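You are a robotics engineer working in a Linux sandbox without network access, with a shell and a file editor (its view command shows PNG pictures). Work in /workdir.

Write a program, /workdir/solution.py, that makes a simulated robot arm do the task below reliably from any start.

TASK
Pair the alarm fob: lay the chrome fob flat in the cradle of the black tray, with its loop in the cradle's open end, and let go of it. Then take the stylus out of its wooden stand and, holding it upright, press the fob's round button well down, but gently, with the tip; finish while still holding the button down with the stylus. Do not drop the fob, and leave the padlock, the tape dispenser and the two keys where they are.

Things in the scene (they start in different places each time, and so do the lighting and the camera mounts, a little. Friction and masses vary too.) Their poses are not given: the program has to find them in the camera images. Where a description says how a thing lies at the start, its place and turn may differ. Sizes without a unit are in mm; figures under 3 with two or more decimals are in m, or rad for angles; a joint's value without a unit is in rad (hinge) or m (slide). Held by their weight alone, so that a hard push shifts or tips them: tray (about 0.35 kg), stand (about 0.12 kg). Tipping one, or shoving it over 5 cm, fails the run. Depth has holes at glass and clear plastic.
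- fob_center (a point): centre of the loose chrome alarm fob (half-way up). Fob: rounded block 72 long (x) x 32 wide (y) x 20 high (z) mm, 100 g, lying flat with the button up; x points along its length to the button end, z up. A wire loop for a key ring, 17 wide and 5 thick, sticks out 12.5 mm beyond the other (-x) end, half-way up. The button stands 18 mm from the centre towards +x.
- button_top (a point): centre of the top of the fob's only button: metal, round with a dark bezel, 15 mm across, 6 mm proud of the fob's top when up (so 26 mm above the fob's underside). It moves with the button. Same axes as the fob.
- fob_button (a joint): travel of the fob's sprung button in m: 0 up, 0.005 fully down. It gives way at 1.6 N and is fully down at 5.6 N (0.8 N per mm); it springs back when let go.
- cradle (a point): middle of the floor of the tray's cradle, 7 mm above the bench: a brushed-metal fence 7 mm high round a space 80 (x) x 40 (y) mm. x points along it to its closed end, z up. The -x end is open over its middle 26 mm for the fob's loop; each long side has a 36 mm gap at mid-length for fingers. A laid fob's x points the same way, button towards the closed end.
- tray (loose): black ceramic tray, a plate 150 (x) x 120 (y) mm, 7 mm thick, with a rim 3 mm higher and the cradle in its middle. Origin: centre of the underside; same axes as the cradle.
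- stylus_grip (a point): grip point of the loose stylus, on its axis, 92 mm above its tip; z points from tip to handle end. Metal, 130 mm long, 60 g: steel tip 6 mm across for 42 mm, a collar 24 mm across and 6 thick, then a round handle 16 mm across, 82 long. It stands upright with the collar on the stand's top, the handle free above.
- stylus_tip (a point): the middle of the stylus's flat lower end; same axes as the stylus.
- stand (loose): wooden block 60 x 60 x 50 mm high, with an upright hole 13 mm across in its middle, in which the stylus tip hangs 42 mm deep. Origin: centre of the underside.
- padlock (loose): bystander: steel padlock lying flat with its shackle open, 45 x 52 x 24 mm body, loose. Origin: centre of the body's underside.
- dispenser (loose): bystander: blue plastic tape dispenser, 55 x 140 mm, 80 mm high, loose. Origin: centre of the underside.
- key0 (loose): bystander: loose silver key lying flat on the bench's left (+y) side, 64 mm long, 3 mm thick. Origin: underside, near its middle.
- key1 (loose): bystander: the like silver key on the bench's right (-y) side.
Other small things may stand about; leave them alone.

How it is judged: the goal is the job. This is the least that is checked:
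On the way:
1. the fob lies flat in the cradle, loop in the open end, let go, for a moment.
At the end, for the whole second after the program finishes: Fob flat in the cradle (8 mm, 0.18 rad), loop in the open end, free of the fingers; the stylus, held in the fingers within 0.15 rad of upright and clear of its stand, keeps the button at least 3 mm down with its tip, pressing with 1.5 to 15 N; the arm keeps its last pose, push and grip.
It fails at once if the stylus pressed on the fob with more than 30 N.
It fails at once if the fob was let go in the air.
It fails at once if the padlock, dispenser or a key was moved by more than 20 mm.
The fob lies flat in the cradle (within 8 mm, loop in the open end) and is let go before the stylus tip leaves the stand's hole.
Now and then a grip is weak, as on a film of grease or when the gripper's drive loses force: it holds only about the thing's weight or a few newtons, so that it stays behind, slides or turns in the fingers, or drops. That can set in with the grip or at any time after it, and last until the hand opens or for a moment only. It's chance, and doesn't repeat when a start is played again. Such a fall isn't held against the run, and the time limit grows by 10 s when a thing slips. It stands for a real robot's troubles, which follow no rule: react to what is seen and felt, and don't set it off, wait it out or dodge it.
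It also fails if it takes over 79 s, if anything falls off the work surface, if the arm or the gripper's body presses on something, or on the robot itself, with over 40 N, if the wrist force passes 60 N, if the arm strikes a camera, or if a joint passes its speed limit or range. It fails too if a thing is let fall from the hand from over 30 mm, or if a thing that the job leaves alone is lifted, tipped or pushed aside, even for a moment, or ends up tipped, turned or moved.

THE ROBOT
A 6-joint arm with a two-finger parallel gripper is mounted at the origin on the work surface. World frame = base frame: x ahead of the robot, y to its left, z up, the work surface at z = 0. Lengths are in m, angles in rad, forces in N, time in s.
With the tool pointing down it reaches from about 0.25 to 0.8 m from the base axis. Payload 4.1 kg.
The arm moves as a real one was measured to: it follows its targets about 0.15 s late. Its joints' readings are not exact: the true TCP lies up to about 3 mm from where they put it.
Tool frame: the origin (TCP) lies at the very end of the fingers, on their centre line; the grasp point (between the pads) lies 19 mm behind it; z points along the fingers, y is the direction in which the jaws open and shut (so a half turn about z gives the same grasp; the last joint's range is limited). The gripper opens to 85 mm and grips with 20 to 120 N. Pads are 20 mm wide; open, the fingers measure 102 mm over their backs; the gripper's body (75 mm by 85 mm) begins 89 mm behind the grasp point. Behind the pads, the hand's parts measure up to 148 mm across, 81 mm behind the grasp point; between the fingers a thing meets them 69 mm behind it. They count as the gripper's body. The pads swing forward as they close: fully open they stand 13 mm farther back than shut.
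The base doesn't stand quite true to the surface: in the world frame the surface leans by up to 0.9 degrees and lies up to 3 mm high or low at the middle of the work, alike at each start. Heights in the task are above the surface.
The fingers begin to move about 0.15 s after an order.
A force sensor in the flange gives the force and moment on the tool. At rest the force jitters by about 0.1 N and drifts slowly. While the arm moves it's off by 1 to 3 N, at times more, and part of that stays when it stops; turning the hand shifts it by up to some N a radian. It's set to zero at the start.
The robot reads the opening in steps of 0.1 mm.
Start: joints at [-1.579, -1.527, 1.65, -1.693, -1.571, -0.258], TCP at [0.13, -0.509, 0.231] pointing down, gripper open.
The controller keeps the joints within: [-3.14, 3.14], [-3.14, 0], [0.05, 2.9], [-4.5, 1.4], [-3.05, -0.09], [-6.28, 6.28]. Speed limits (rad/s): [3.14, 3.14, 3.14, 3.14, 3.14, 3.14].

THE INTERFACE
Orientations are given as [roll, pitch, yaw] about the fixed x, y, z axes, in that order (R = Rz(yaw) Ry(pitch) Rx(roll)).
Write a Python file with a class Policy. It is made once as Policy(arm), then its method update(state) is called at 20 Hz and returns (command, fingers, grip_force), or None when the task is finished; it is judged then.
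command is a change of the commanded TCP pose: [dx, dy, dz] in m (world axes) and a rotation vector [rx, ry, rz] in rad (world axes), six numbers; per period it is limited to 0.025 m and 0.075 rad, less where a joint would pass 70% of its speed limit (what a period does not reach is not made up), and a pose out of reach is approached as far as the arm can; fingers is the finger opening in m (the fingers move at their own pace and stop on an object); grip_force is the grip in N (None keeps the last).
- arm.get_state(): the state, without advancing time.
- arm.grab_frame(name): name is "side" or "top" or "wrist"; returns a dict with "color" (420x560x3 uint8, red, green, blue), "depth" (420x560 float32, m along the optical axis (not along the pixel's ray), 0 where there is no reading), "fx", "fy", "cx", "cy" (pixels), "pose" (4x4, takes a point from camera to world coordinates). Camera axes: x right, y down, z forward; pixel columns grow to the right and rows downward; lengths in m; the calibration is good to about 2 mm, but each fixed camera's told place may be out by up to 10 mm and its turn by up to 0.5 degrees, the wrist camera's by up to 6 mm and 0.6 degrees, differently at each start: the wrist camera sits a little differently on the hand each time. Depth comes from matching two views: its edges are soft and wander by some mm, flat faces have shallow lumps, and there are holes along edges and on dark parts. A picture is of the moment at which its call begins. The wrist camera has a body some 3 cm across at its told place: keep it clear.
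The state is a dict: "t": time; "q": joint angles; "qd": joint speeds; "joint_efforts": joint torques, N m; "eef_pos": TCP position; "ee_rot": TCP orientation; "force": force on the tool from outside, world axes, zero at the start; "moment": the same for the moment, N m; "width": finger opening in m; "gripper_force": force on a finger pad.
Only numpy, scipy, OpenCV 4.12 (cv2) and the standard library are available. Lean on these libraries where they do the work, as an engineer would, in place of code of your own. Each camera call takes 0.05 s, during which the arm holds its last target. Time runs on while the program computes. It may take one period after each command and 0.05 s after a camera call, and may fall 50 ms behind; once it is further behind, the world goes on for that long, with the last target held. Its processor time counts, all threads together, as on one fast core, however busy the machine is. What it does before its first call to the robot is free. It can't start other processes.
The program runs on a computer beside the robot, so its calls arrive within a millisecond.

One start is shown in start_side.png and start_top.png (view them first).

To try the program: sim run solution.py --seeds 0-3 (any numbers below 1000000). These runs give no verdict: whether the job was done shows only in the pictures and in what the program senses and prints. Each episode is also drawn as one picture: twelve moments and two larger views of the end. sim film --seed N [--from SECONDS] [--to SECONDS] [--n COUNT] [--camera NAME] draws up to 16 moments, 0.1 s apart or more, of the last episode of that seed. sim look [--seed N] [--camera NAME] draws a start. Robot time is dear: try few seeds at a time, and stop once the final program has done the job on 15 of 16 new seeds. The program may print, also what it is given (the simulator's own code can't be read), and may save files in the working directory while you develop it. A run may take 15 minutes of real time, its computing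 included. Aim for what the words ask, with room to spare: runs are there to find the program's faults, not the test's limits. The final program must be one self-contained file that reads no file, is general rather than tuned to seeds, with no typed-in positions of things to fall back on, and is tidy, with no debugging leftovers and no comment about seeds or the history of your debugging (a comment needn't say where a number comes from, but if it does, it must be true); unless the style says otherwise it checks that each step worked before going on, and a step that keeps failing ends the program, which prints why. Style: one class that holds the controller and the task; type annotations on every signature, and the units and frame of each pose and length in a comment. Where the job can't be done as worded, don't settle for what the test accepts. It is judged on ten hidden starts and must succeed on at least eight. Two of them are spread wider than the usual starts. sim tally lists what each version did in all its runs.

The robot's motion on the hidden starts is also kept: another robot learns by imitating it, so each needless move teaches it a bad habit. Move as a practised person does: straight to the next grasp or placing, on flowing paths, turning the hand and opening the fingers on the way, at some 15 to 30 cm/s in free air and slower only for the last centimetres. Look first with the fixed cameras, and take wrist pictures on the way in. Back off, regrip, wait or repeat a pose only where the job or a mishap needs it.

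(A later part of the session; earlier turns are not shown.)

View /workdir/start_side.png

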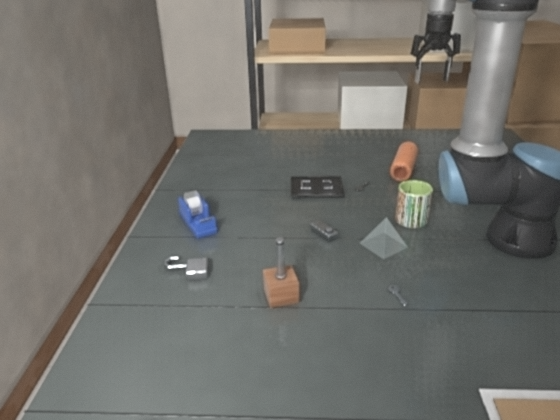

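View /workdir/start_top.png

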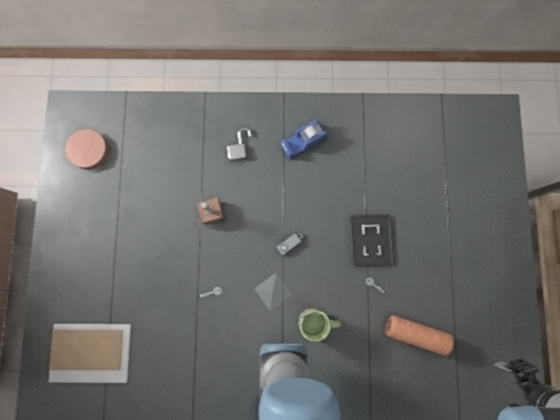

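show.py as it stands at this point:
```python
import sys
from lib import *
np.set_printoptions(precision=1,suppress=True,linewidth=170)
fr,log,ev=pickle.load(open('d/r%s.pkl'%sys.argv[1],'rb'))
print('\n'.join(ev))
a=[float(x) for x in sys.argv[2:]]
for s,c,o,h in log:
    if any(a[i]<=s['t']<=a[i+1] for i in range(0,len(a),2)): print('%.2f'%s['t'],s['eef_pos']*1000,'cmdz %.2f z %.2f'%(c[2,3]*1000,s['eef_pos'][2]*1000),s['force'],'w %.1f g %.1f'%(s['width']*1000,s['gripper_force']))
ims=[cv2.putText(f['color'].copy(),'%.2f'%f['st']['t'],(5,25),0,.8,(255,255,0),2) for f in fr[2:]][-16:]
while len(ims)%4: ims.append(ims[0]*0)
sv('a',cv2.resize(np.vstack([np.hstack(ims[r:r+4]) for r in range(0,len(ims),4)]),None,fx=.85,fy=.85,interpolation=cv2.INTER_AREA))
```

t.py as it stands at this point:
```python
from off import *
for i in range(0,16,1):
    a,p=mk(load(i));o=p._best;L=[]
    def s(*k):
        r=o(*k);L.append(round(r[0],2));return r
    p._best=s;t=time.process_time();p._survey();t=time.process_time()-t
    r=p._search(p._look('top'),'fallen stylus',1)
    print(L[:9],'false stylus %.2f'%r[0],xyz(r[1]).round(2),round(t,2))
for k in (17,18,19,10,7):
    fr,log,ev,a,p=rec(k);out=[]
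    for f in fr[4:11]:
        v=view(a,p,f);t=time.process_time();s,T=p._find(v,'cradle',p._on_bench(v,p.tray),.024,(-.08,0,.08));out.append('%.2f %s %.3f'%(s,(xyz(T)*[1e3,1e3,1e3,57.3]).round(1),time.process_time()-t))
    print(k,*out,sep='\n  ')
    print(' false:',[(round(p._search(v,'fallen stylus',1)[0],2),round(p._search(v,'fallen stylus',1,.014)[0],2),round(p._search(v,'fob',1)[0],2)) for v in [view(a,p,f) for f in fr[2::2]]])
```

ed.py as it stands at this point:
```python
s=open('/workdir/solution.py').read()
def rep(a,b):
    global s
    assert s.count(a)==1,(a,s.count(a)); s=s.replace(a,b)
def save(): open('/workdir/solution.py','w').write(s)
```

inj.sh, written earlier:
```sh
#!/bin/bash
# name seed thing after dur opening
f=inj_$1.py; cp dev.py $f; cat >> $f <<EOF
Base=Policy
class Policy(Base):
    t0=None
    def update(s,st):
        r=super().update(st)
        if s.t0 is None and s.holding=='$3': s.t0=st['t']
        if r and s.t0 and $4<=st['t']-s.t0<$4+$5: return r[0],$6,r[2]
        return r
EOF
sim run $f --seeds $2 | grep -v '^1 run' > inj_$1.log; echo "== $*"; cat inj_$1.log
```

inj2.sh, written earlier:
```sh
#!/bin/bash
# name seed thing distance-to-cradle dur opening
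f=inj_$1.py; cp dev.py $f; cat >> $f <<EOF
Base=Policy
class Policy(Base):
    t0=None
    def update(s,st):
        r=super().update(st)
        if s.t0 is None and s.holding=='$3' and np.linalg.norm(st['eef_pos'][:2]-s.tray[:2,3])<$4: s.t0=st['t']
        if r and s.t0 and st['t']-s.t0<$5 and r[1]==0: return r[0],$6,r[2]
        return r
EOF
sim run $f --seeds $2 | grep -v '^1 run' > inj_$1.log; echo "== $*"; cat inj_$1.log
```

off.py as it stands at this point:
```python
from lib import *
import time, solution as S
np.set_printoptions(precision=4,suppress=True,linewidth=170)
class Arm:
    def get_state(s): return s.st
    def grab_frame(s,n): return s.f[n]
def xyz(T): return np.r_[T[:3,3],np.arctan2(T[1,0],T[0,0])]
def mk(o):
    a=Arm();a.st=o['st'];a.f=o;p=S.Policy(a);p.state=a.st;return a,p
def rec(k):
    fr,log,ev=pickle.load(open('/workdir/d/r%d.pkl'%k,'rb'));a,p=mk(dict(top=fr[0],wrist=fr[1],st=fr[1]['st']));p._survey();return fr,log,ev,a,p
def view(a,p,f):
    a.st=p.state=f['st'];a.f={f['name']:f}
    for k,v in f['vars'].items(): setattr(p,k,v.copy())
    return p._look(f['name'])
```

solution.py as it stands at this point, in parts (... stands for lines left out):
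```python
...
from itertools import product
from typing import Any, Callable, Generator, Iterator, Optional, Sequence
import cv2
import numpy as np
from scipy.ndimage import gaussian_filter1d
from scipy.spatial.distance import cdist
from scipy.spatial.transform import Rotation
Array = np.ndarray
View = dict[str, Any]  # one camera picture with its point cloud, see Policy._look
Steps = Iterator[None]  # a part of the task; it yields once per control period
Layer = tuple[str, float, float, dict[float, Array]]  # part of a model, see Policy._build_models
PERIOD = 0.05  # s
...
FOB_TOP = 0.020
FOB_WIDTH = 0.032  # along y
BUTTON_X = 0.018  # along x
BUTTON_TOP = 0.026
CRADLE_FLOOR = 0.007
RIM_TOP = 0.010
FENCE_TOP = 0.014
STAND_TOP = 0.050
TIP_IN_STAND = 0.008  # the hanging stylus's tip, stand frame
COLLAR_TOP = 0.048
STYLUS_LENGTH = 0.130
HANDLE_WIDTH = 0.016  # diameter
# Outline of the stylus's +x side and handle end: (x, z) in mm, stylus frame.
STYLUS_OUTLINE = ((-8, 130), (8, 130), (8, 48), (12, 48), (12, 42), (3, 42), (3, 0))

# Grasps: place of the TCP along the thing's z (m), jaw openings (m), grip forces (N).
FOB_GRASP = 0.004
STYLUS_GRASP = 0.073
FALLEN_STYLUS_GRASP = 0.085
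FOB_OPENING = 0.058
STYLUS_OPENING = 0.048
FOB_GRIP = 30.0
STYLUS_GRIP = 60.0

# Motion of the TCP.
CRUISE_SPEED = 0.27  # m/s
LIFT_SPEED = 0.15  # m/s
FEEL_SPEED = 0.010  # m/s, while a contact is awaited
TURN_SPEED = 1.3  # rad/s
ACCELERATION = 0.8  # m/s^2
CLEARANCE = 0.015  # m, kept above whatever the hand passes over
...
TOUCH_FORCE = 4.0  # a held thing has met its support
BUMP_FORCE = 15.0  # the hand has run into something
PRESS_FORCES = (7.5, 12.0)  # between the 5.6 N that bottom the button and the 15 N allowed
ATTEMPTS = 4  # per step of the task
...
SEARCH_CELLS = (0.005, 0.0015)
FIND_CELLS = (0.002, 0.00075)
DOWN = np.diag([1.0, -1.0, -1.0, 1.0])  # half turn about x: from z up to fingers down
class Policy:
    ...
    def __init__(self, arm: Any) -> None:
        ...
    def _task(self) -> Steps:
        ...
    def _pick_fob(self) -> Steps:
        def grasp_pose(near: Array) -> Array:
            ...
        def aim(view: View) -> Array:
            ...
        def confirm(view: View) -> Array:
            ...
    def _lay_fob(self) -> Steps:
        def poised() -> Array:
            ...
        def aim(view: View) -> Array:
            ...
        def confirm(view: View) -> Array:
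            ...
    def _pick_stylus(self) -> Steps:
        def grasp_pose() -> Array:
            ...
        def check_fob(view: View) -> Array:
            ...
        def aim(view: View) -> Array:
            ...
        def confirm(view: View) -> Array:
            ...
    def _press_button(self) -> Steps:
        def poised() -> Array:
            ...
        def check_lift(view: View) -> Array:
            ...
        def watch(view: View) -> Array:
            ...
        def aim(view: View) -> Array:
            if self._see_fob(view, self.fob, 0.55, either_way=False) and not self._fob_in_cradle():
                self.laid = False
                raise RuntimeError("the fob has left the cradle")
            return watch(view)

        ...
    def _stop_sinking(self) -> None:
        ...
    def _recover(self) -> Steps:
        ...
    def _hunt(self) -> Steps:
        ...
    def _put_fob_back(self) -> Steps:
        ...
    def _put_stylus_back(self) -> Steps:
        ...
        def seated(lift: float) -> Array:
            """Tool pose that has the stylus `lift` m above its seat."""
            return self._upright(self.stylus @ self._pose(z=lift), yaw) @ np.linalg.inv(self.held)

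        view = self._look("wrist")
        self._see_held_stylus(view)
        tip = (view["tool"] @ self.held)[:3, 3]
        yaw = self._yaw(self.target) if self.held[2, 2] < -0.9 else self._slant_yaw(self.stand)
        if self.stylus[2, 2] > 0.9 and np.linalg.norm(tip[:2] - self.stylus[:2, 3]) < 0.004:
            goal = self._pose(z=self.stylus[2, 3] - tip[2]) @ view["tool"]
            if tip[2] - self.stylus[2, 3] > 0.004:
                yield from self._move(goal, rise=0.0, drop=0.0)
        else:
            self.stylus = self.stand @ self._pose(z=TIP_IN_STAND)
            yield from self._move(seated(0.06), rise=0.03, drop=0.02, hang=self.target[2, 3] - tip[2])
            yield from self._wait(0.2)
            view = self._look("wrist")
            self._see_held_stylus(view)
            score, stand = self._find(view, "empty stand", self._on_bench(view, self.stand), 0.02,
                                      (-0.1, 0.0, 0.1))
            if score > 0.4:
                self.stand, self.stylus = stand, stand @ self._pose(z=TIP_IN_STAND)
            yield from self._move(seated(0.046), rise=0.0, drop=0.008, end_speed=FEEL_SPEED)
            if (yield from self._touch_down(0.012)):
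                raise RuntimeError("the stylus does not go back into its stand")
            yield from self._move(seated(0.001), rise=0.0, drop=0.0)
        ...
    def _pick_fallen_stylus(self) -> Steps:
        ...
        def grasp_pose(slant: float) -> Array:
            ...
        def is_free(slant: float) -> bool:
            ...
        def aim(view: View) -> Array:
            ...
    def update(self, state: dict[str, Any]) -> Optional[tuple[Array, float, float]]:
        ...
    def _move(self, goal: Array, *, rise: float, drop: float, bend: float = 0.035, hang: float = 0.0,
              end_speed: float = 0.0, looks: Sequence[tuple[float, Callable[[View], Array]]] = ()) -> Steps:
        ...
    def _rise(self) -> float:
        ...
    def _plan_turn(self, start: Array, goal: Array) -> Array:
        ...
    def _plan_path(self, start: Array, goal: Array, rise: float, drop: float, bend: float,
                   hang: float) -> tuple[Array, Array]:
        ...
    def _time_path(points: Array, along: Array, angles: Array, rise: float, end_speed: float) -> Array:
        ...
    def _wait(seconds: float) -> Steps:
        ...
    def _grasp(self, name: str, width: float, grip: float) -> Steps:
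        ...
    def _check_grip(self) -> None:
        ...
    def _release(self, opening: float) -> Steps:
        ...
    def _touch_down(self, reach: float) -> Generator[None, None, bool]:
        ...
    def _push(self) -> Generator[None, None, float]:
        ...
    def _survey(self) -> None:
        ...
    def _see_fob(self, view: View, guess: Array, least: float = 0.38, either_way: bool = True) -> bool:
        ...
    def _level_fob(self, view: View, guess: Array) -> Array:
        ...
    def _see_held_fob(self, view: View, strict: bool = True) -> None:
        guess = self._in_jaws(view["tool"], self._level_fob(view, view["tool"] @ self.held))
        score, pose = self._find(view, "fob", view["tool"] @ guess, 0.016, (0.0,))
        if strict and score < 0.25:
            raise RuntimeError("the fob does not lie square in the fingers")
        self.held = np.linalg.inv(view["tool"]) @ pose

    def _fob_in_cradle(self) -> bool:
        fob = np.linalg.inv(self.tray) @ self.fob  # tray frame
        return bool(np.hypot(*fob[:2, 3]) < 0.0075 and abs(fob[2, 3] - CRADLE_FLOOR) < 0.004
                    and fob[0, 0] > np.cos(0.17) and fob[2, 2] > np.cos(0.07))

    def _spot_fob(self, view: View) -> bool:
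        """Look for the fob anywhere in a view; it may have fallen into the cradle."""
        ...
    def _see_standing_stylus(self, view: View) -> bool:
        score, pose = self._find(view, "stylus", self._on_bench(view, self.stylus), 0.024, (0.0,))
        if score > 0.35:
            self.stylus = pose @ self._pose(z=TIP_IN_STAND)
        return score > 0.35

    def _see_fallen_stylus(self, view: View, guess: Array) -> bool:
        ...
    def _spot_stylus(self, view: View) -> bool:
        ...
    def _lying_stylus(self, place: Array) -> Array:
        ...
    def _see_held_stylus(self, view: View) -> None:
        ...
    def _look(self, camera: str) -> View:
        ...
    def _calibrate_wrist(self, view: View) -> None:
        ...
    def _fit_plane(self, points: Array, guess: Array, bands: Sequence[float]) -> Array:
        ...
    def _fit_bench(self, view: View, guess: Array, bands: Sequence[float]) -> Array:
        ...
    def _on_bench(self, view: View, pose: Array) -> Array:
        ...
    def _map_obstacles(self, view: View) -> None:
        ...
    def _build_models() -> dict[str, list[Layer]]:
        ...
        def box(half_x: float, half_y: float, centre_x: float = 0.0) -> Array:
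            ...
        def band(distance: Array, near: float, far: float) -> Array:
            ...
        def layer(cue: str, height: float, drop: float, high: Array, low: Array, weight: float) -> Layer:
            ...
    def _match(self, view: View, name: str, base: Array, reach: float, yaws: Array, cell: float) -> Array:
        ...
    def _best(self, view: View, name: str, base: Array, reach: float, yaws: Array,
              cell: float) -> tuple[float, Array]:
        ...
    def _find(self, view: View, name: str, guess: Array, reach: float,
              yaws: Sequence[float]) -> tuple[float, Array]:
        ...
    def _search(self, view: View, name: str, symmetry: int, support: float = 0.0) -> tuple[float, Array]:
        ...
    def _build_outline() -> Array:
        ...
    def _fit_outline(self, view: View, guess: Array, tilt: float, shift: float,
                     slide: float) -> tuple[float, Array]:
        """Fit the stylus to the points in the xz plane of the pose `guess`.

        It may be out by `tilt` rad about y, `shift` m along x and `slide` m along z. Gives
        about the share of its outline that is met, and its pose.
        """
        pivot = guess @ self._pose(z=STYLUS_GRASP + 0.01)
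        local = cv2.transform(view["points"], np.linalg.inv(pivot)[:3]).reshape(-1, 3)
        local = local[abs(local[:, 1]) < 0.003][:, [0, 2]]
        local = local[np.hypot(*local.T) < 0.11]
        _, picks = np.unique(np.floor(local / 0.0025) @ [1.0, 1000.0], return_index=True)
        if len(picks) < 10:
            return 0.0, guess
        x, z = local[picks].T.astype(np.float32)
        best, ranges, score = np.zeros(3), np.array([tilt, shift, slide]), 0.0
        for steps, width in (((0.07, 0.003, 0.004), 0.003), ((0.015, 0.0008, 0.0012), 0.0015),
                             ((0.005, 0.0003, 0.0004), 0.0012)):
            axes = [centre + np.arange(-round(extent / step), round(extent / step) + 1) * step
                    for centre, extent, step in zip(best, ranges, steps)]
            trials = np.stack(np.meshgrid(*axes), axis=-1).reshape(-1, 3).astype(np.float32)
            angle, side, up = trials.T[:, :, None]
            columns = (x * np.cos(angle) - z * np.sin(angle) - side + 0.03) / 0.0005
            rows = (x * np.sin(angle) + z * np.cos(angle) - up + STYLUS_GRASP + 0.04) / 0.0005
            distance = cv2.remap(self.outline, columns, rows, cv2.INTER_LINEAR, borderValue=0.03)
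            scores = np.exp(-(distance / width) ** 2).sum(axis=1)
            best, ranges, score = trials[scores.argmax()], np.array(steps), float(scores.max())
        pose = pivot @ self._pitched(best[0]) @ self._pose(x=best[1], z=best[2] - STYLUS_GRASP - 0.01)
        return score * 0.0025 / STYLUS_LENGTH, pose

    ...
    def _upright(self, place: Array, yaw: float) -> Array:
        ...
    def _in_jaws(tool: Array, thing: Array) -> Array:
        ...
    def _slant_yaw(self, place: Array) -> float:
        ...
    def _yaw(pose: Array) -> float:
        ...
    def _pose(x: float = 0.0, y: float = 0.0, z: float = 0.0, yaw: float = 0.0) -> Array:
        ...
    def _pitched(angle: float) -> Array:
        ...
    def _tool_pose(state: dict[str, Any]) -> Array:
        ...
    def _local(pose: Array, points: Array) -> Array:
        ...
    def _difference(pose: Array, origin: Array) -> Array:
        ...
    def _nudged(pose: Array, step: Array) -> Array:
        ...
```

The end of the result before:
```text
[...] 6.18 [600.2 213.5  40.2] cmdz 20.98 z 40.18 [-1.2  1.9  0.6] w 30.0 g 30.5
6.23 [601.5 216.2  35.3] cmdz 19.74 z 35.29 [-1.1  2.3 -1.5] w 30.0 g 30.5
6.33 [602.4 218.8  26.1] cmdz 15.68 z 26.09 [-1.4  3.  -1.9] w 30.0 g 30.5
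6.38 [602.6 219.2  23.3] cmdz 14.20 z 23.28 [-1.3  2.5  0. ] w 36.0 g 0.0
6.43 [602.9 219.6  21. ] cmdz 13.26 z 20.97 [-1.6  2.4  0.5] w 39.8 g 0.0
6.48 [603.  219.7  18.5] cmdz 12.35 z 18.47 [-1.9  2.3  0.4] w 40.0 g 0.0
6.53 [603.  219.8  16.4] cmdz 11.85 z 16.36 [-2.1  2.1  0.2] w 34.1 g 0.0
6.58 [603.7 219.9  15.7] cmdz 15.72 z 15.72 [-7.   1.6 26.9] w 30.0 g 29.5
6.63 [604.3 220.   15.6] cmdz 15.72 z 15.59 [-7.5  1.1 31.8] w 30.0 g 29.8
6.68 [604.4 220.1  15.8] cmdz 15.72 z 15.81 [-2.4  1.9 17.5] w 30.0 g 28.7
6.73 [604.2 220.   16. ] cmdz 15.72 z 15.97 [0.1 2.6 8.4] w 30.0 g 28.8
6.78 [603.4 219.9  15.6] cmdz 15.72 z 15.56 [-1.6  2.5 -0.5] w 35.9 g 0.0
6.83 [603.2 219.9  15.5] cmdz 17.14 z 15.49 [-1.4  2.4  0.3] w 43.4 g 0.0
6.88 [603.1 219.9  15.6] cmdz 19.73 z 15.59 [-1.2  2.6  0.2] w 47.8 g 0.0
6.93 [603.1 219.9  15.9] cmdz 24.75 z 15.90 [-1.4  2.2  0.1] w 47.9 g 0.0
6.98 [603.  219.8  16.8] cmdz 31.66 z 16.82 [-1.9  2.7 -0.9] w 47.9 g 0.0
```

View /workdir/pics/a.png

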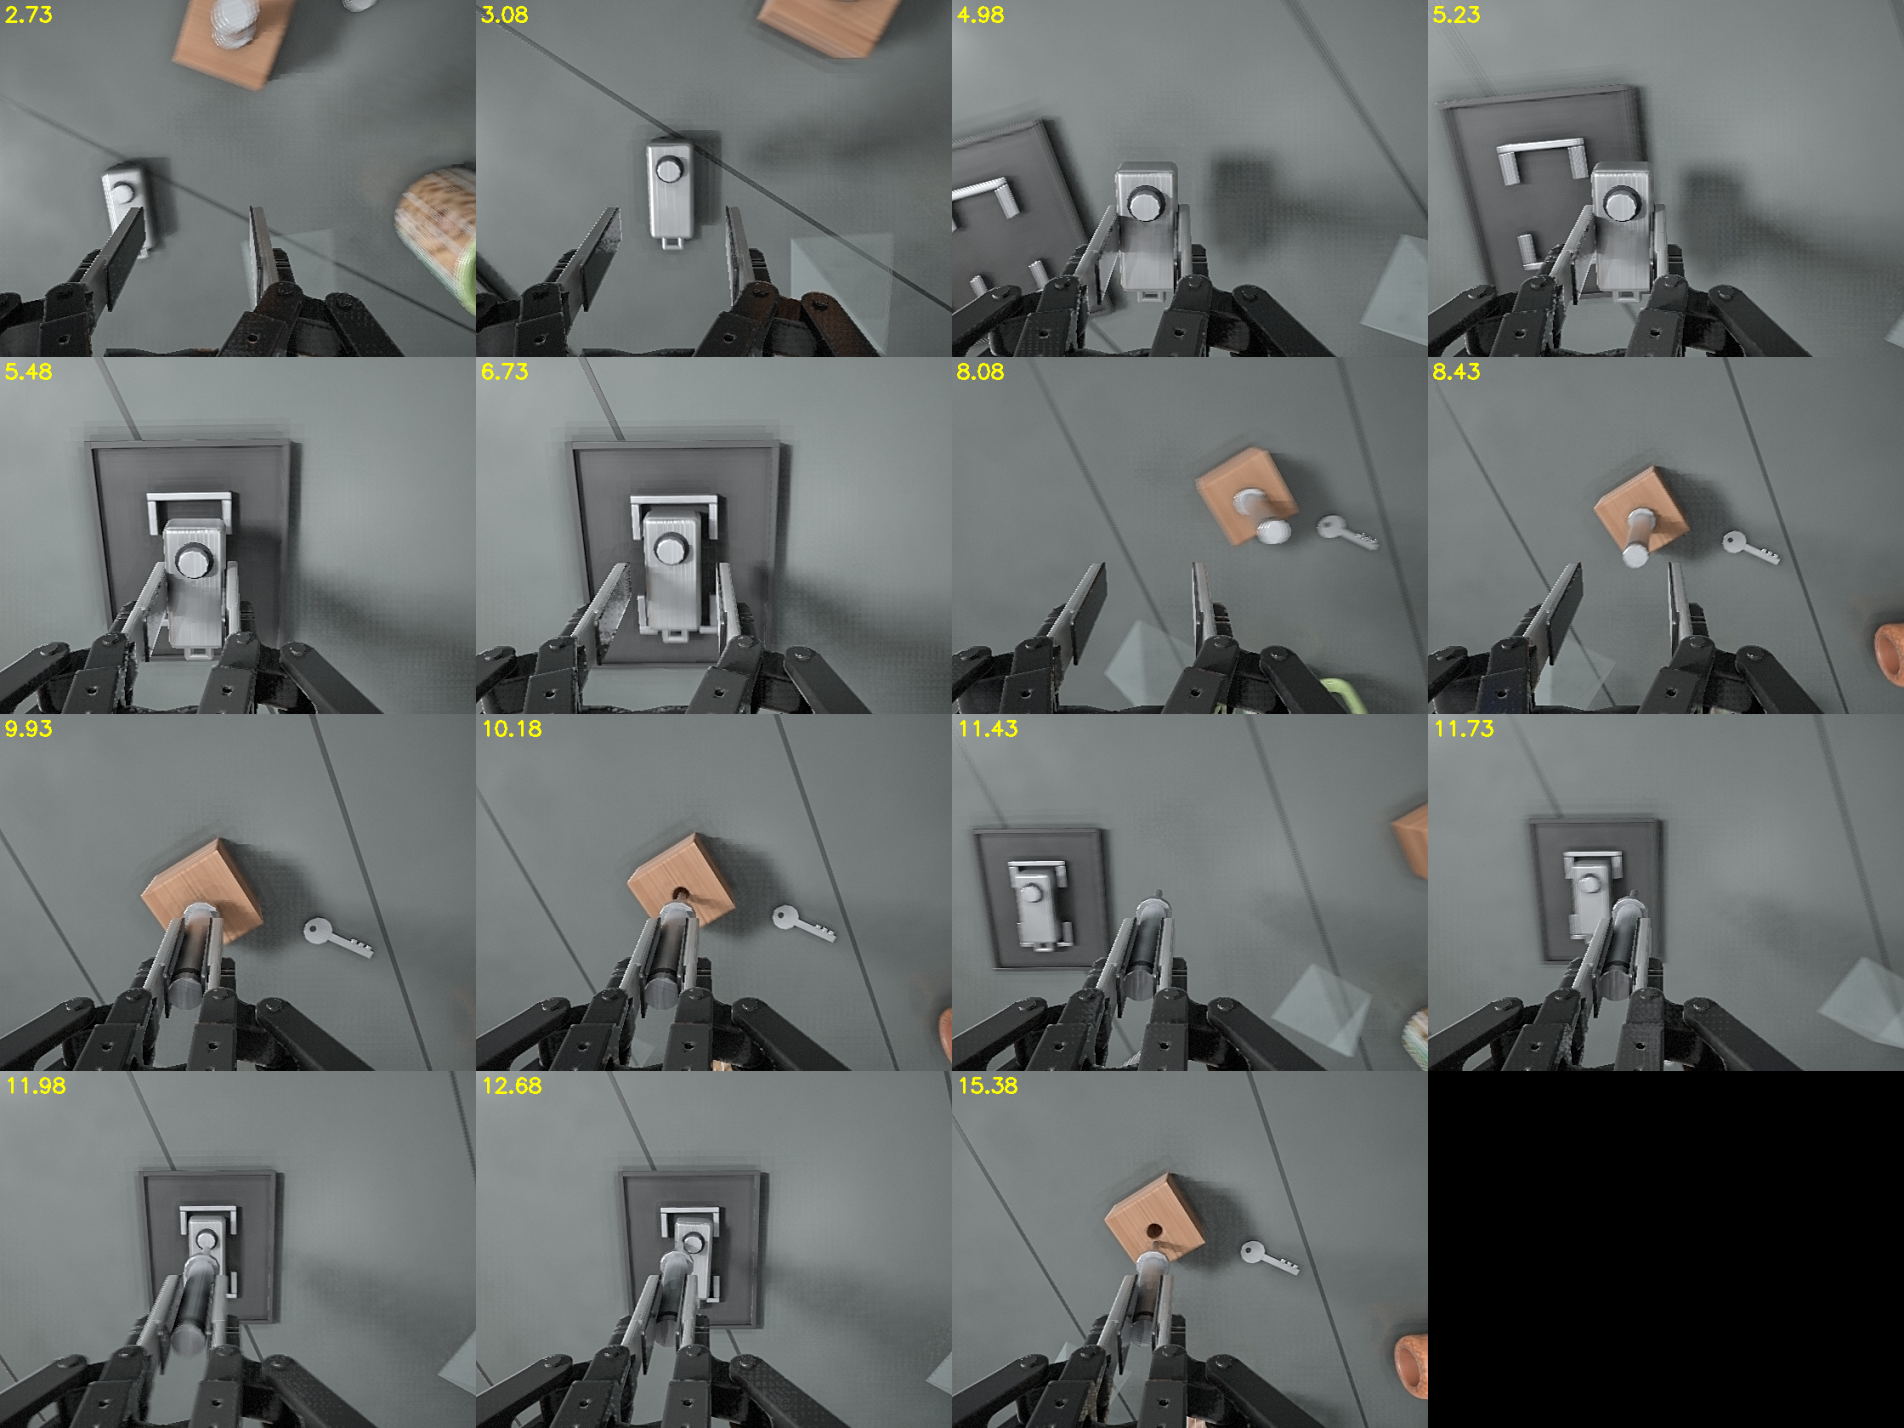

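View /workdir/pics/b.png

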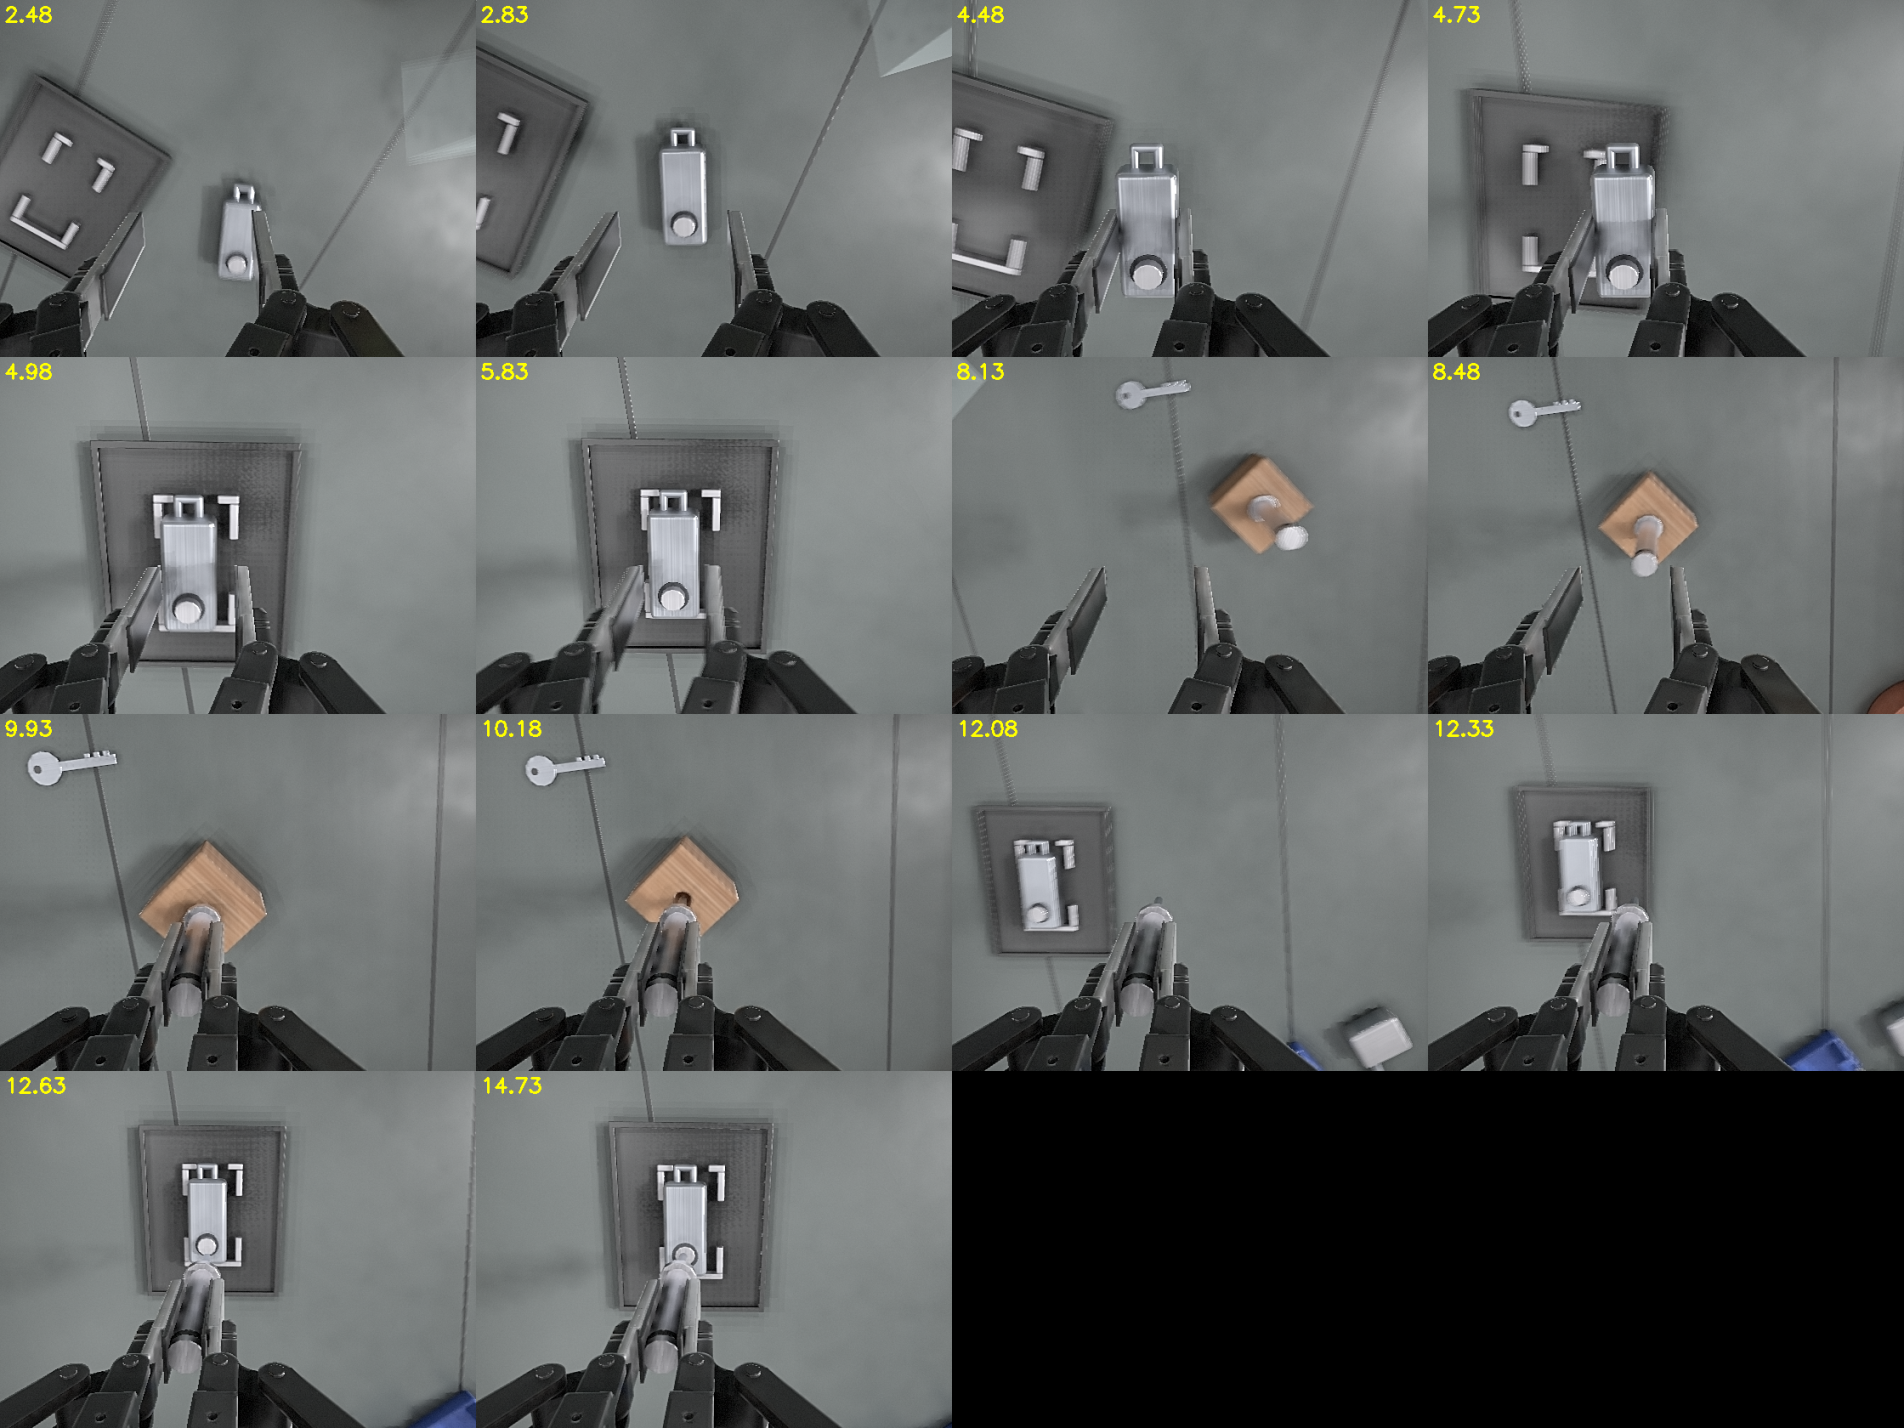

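```bash
cd /workdir; python3 show.py 28 15.2 17 |cut -c1-110 | tail -26; cat > t.py <<'E'
from off import *
fr,log,ev,a,p=rec(28);ims=[]
for f in fr[-3:]:
    v=view(a,p,f);p._see_held_stylus(v);l=p._local(v['tool'],v['points']);im=np.zeros((1000,600,3),'u1')+255
    for lo,hi,c in((0,.003,(255,0,0)),):
        q=l[(abs(l[...,1])<hi)&(abs(l[...,1])>=lo)]
        for x,_,z in q: cv2.circle(im,(int(225+x*4500),int(300+z*4500)),1,c,-1)
    H=p.held
    for r,z0,z1 in((.003,0,.042),(.012,.042,.048),(.008,.048,.13)):
        P=np.array([H@[x,0,z,1] for x,z in((-r,z0),(r,z0),(r,z1),(-r,z1))]);cv2.polylines(im,[(P[:,[0,2]]*4500+[225,300]).astype('i4')],1,(0,160,0))
    c=cv2.resize(f['color'][160:360,160:310],None,fx=4,fy=4,interpolation=cv2.INTER_CUBIC)
    for z in (0,.048,.13):
      for t in np.arange(0,6.28,.4):
        r={0:.003,.048:.012,.13:.008}[z];u=v['projection']@v['tool']@H@[r*np.cos(t),r*np.sin(t),z,1];cv2.circle(c,tuple(((u[:2]/u[2]-160+.5)*4).astype(int)),1,(255,0,0),-1)
    ims.append(np.vstack([im,c]))
sv('a',np.hstack(ims))
E
python3 t.py
```

View /workdir/pics/a.png

```text
15.23 [ 468.6 -130.8  153.6] cmdz 152.38 z 153.57 [-0.8 -1.5 -0.5] w 12.4 g 58.6
15.28 [ 468.6 -130.8  153. ] cmdz 152.38 z 152.99 [-0.9 -1.6 -0.3] w 12.4 g 58.6
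15.33 [ 468.6 -130.8  152.7] cmdz 152.38 z 152.67 [-0.8 -1.4 -0.4] w 12.4 g 58.6
15.38 [ 468.7 -130.9  152.5] cmdz 153.19 z 152.51 [-0.7 -1.6 -0.6] w 12.4 g 58.6
15.48 [ 468.7 -130.9  152.4] cmdz 158.38 z 152.39 [-1.  -1.6 -0.6] w 12.4 g 58.6
15.53 [ 468.8 -130.8  152.5] cmdz 160.92 z 152.52 [-1.8 -1.6 -0.9] w 12.4 g 58.6
15.58 [ 469.9 -130.6  153.7] cmdz 161.58 z 153.66 [-1.6 -1.4 -0.7] w 12.4 g 58.6
15.63 [ 472.2 -130.5  156. ] cmdz 159.09 z 155.95 [-1.5 -0.8 -0.7] w 12.4 g 58.6
15.68 [ 474.9 -130.3  158.2] cmdz 157.04 z 158.20 [-1.4 -1.   0.1] w 12.4 g 58.6
15.73 [ 477.2 -130.2  159.3] cmdz 155.34 z 159.32 [-1.  -0.8 -0.2] w 12.4 g 58.6
15.78 [ 478.5 -130.   159. ] cmdz 153.96 z 159.03 [-1.  -0.8 -0.2] w 12.4 g 58.6
15.83 [ 479.2 -129.9  157.9] cmdz 153.08 z 157.91 [-1.1 -0.9 -0.4] w 12.4 g 58.6
15.88 [ 479.6 -129.8  156.6] cmdz 152.71 z 156.56 [-1.  -1.5 -0.8] w 12.4 g 58.6
15.93 [ 479.8 -129.8  155.2] cmdz 152.21 z 155.22 [-1.  -1.  -0.8] w 12.4 g 58.6
15.98 [ 479.9 -129.7  154.2] cmdz 151.71 z 154.17 [-1.  -1.2 -1. ] w 12.4 g 58.6
16.03 [ 479.9 -129.7  153.4] cmdz 151.21 z 153.38 [-1.  -1.2 -0.6] w 12.4 g 58.6
16.08 [ 480.  -129.7  152.7] cmdz 150.71 z 152.74 [-1.4 -1.4 -0.1] w 12.4 g 58.6
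16.13 [ 480.  -129.7  152.2] cmdz 150.21 z 152.19 [-1.1 -1.3 -0.3] w 12.4 g 58.6
16.18 [ 480.  -129.7  151.6] cmdz 149.71 z 151.63 [-0.9 -1.5  0.1] w 12.4 g 58.6
16.23 [ 480.  -129.7  151.1] cmdz 149.21 z 151.12 [-0.6 -1.2 -0.1] w 12.4 g 58.6
16.28 [ 480.  -129.7  150.6] cmdz 148.71 z 150.61 [-1.2 -1.  -0.2] w 12.4 g 58.6
16.33 [ 480.  -129.7  150.1] cmdz 148.21 z 150.10 [-1.3 -1.1 -0.2] w 12.4 g 58.6
16.38 [ 480.  -129.7  149.6] cmdz 147.71 z 149.61 [-1.2 -1.2 -0. ] w 12.4 g 58.6
16.43 [ 480.  -129.7  149.1] cmdz 147.21 z 149.10 [-1.  -1.  -0.1] w 12.4 g 58.6
16.48 [ 480.  -129.7  148.6] cmdz 146.71 z 148.61 [-1.1 -1.3  1.2] w 12.4 g 58.7
16.53 [ 480.1 -129.8  148.2] cmdz 146.71 z 148.23 [-1.5 -1.   3.9] w 12.4 g 58.9
```

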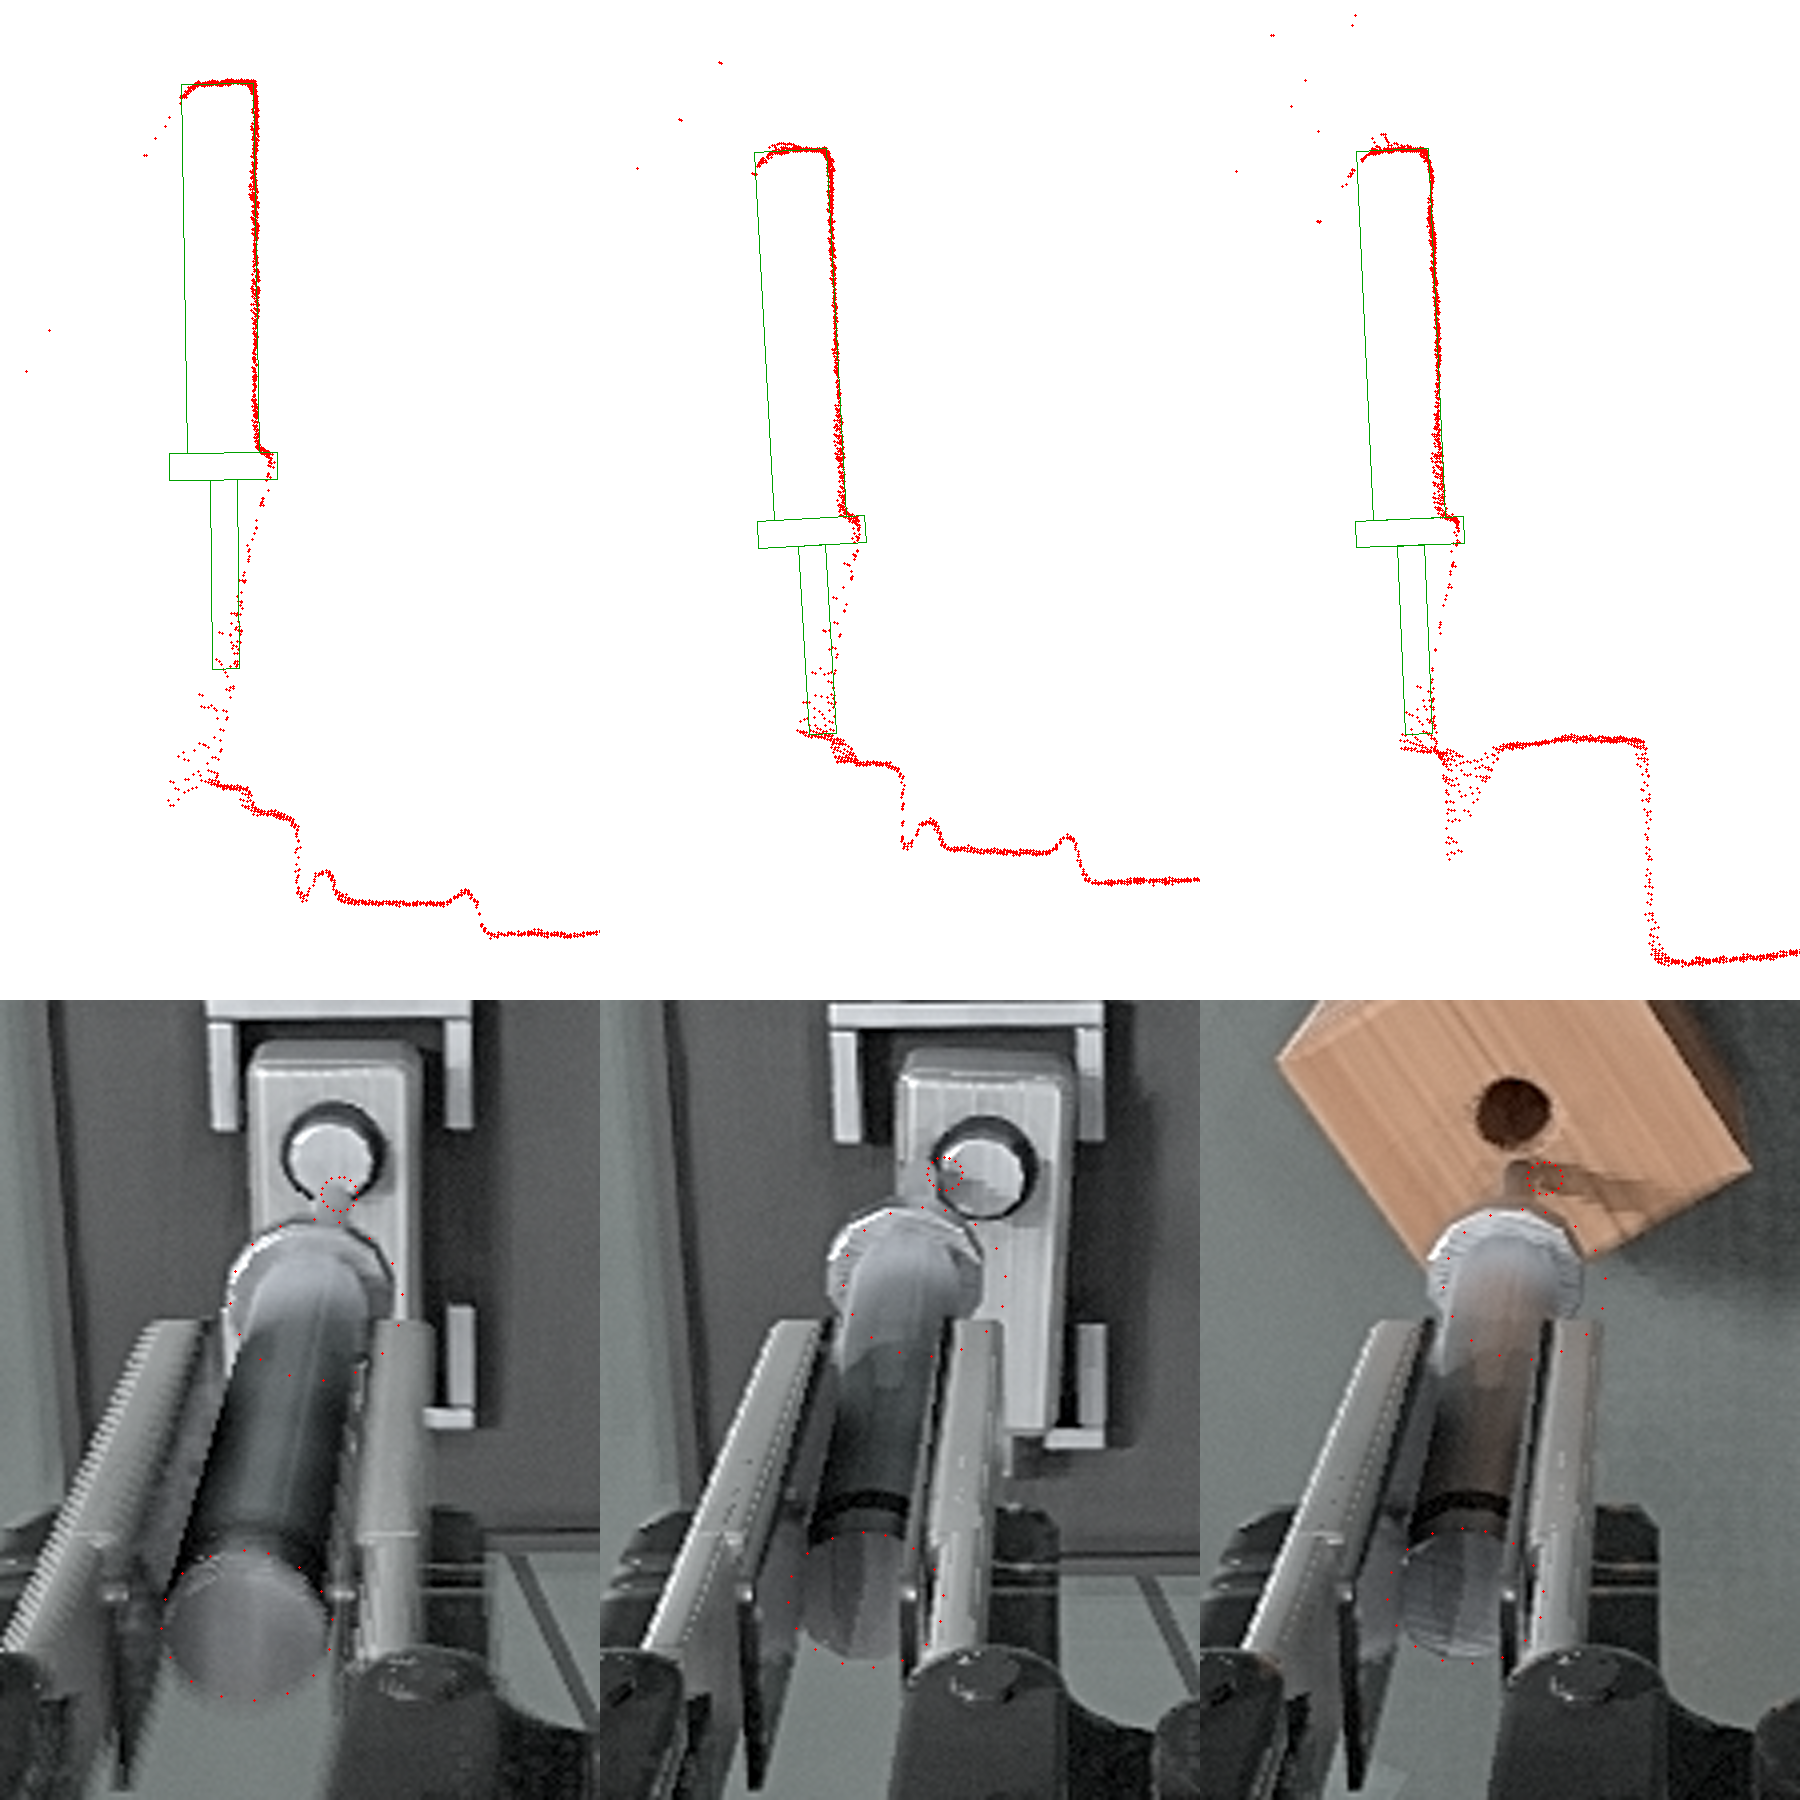

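```bash
cd /workdir; python3 - <<'E'
from ed import *
rep('''            self.stylus = pose @ self._pose(z=TIP_IN_STAND)
        return score > 0.35''','''            self.stand, self.stylus = pose, pose @ self._pose(z=TIP_IN_STAND)
        return score > 0.35''')
rep('''            yield from self._move(seated(0.046), rise=0.0, drop=0.008, end_speed=FEEL_SPEED)
            if (yield from self._touch_down(0.012)):
                raise RuntimeError("the stylus does not go back into its stand")
''','''            hole = self._upright(self.stylus, yaw)
            for x, y in ((0, 0), (0, 0.004), (0, -0.004), (0.004, 0), (-0.004, 0)):  # m, feeling for it
                self.stylus = hole @ self._pose(x, y)
                yield from self._move(seated(0.046), rise=0.003, drop=0.002, end_speed=FEEL_SPEED)
                if not (yield from self._touch_down(0.012)):
                    break
            else:
                raise RuntimeError("the stylus does not go back into its stand")
''')
rep("FOB_GRIP = 30.0","FOB_GRIP = 22.0")
rep('''# Outline of the stylus's +x side and handle end: (x, z) in mm, stylus frame.
STYLUS_OUTLINE = ((-8, 130), (8, 130), (8, 48), (12, 48), (12, 42), (3, 42), (3, 0))''','''# Outline of the stylus's handle end and the +x side of handle and collar: (x, z) in mm, stylus frame.
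STYLUS_OUTLINE = ((-8, 130), (8, 130), (8, 48), (12, 48), (12, 42))''')
rep("and not self._fob_in_cradle():","and not self._fob_in_cradle(0.012):")
rep('''    def _fob_in_cradle(self) -> bool:
''','''    def _fob_in_cradle(self, slack: float = 0.007) -> bool:
        """Whether the fob lies flat, the right way round and within `slack` m of the cradle's middle."""
''')
rep("< 0.0075 and","< slack and")
rep('''Gives
        about the share of its outline that is met, and its pose.''','''Gives
        a score, near 1 when the whole outline is met, and its pose.''')
save()
E
./inj2.sh H 30 stylus 0.05 0.2 0.024; ./inj.sh C 33 stylus 1.0 0.25 0.024;  python3 - <<'E'
import pickle
for k in (31,32):
    print([e.split(' ',1)[1] for e in pickle.load(open('/workdir/d/r%d.pkl'%k,'rb'))[2] if 'outline' in e])
E
```

```text
== H 30 stylus 0.05 0.2 0.024
seed 30: ran (26.76 s, 0.26 s of it while the program computed)
  peaks (forces smoothed over 0.04 s; joint_speed as a share of its limit): {'wrist_N': 16.85, 'joint_speed': 0.23}
  printed:
    travel 2.2 fob in tray [0.0, 0.8, 6.8, 1.1] tip in fob [18.6, 0.3, 27.1]
    At 13.4 s the tip missed the button; trying again.
    travel 5.8 fob in tray [0.1, 1.0, 6.9, 1.2] tip in fob [18.3, 0.3, 20.6]
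    Done: the fob is in its cradle and the stylus holds its button down.
    rec 31 weak []
seed 30 drawn, picture: /workdir/pics/film_51_30.png
== C 33 stylus 1.0 0.25 0.024
seed 33: ran (23.33 s, 0.33 s of it while the program computed)
  peaks (forces smoothed over 0.04 s; joint_speed as a share of its limit): {'wrist_N': 12.69, 'joint_speed': 0.31}
  printed:
    At 12.3 s the stylus slipped out of the fingers; trying again.
    travel 5.6 fob in tray [0.9, -0.2, 6.3, -0.0] tip in fob [18.5, -0.5, 21.2]
    Done: the fob is in its cradle and the stylus holds its button down.
    rec 32 weak []
seed 33 drawn, picture: /workdir/pics/film_52_33.png
['outline 0.86 tool xz -1.5 72.8 pitch -0.000', 'outline 1.05 tool xz -1.8 73.6 pitch -0.000', 'outline 0.98 tool xz -0.6 73.2 pitch 0.010', 'outline 1.04 tool xz -2.3 73.6 pitch -0.010', 'outline 1.03 tool xz -1.5 77.2 pitch -0.000', 'outline 1.20 tool xz -2.4 84.0 pitch -0.005', 'outline 1.33 tool xz -2.9 84.0 pitch -0.005', 'outline 1.15 tool xz -2.1 84.0 pitch 0.005', 'outline 0.87 tool xz -1.1 73.2 pitch -0.006', 'outline 1.33 tool xz -1.6 73.2 pitch -0.006', 'outline 0.86 tool xz -0.1 73.2 pitch 0.004', 'outline 1.22 tool xz -1.1 73.6 pitch -0.001', 'outline 0.96 tool xz -0.3 73.2 pitch 0.004', 'outline 1.12 tool xz -1.1 73.2 pitch -0.001']
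['outline 1.30 tool xz -0.6 74.0 pitch 0.000', 'outline 1.21 tool xz -1.3 73.6 pitch -0.005', 'outline 0.97 tool xz 10.7 165.1 pitch 1.571', 'outline 1.18 tool xz 9.0 111.4 pitch 0.847', 'outline 1.32 tool xz 38.2 85.9 pitch 0.828', 'outline 1.06 tool xz 61.7 59.2 pitch 0.811', 'outline 0.90 tool xz 62.3 58.6 pitch 0.821', 'outline 0.70 tool xz 59.9 60.5 pitch 0.771', 'outline 0.86 tool xz 62.3 58.1 pitch 0.821']
```

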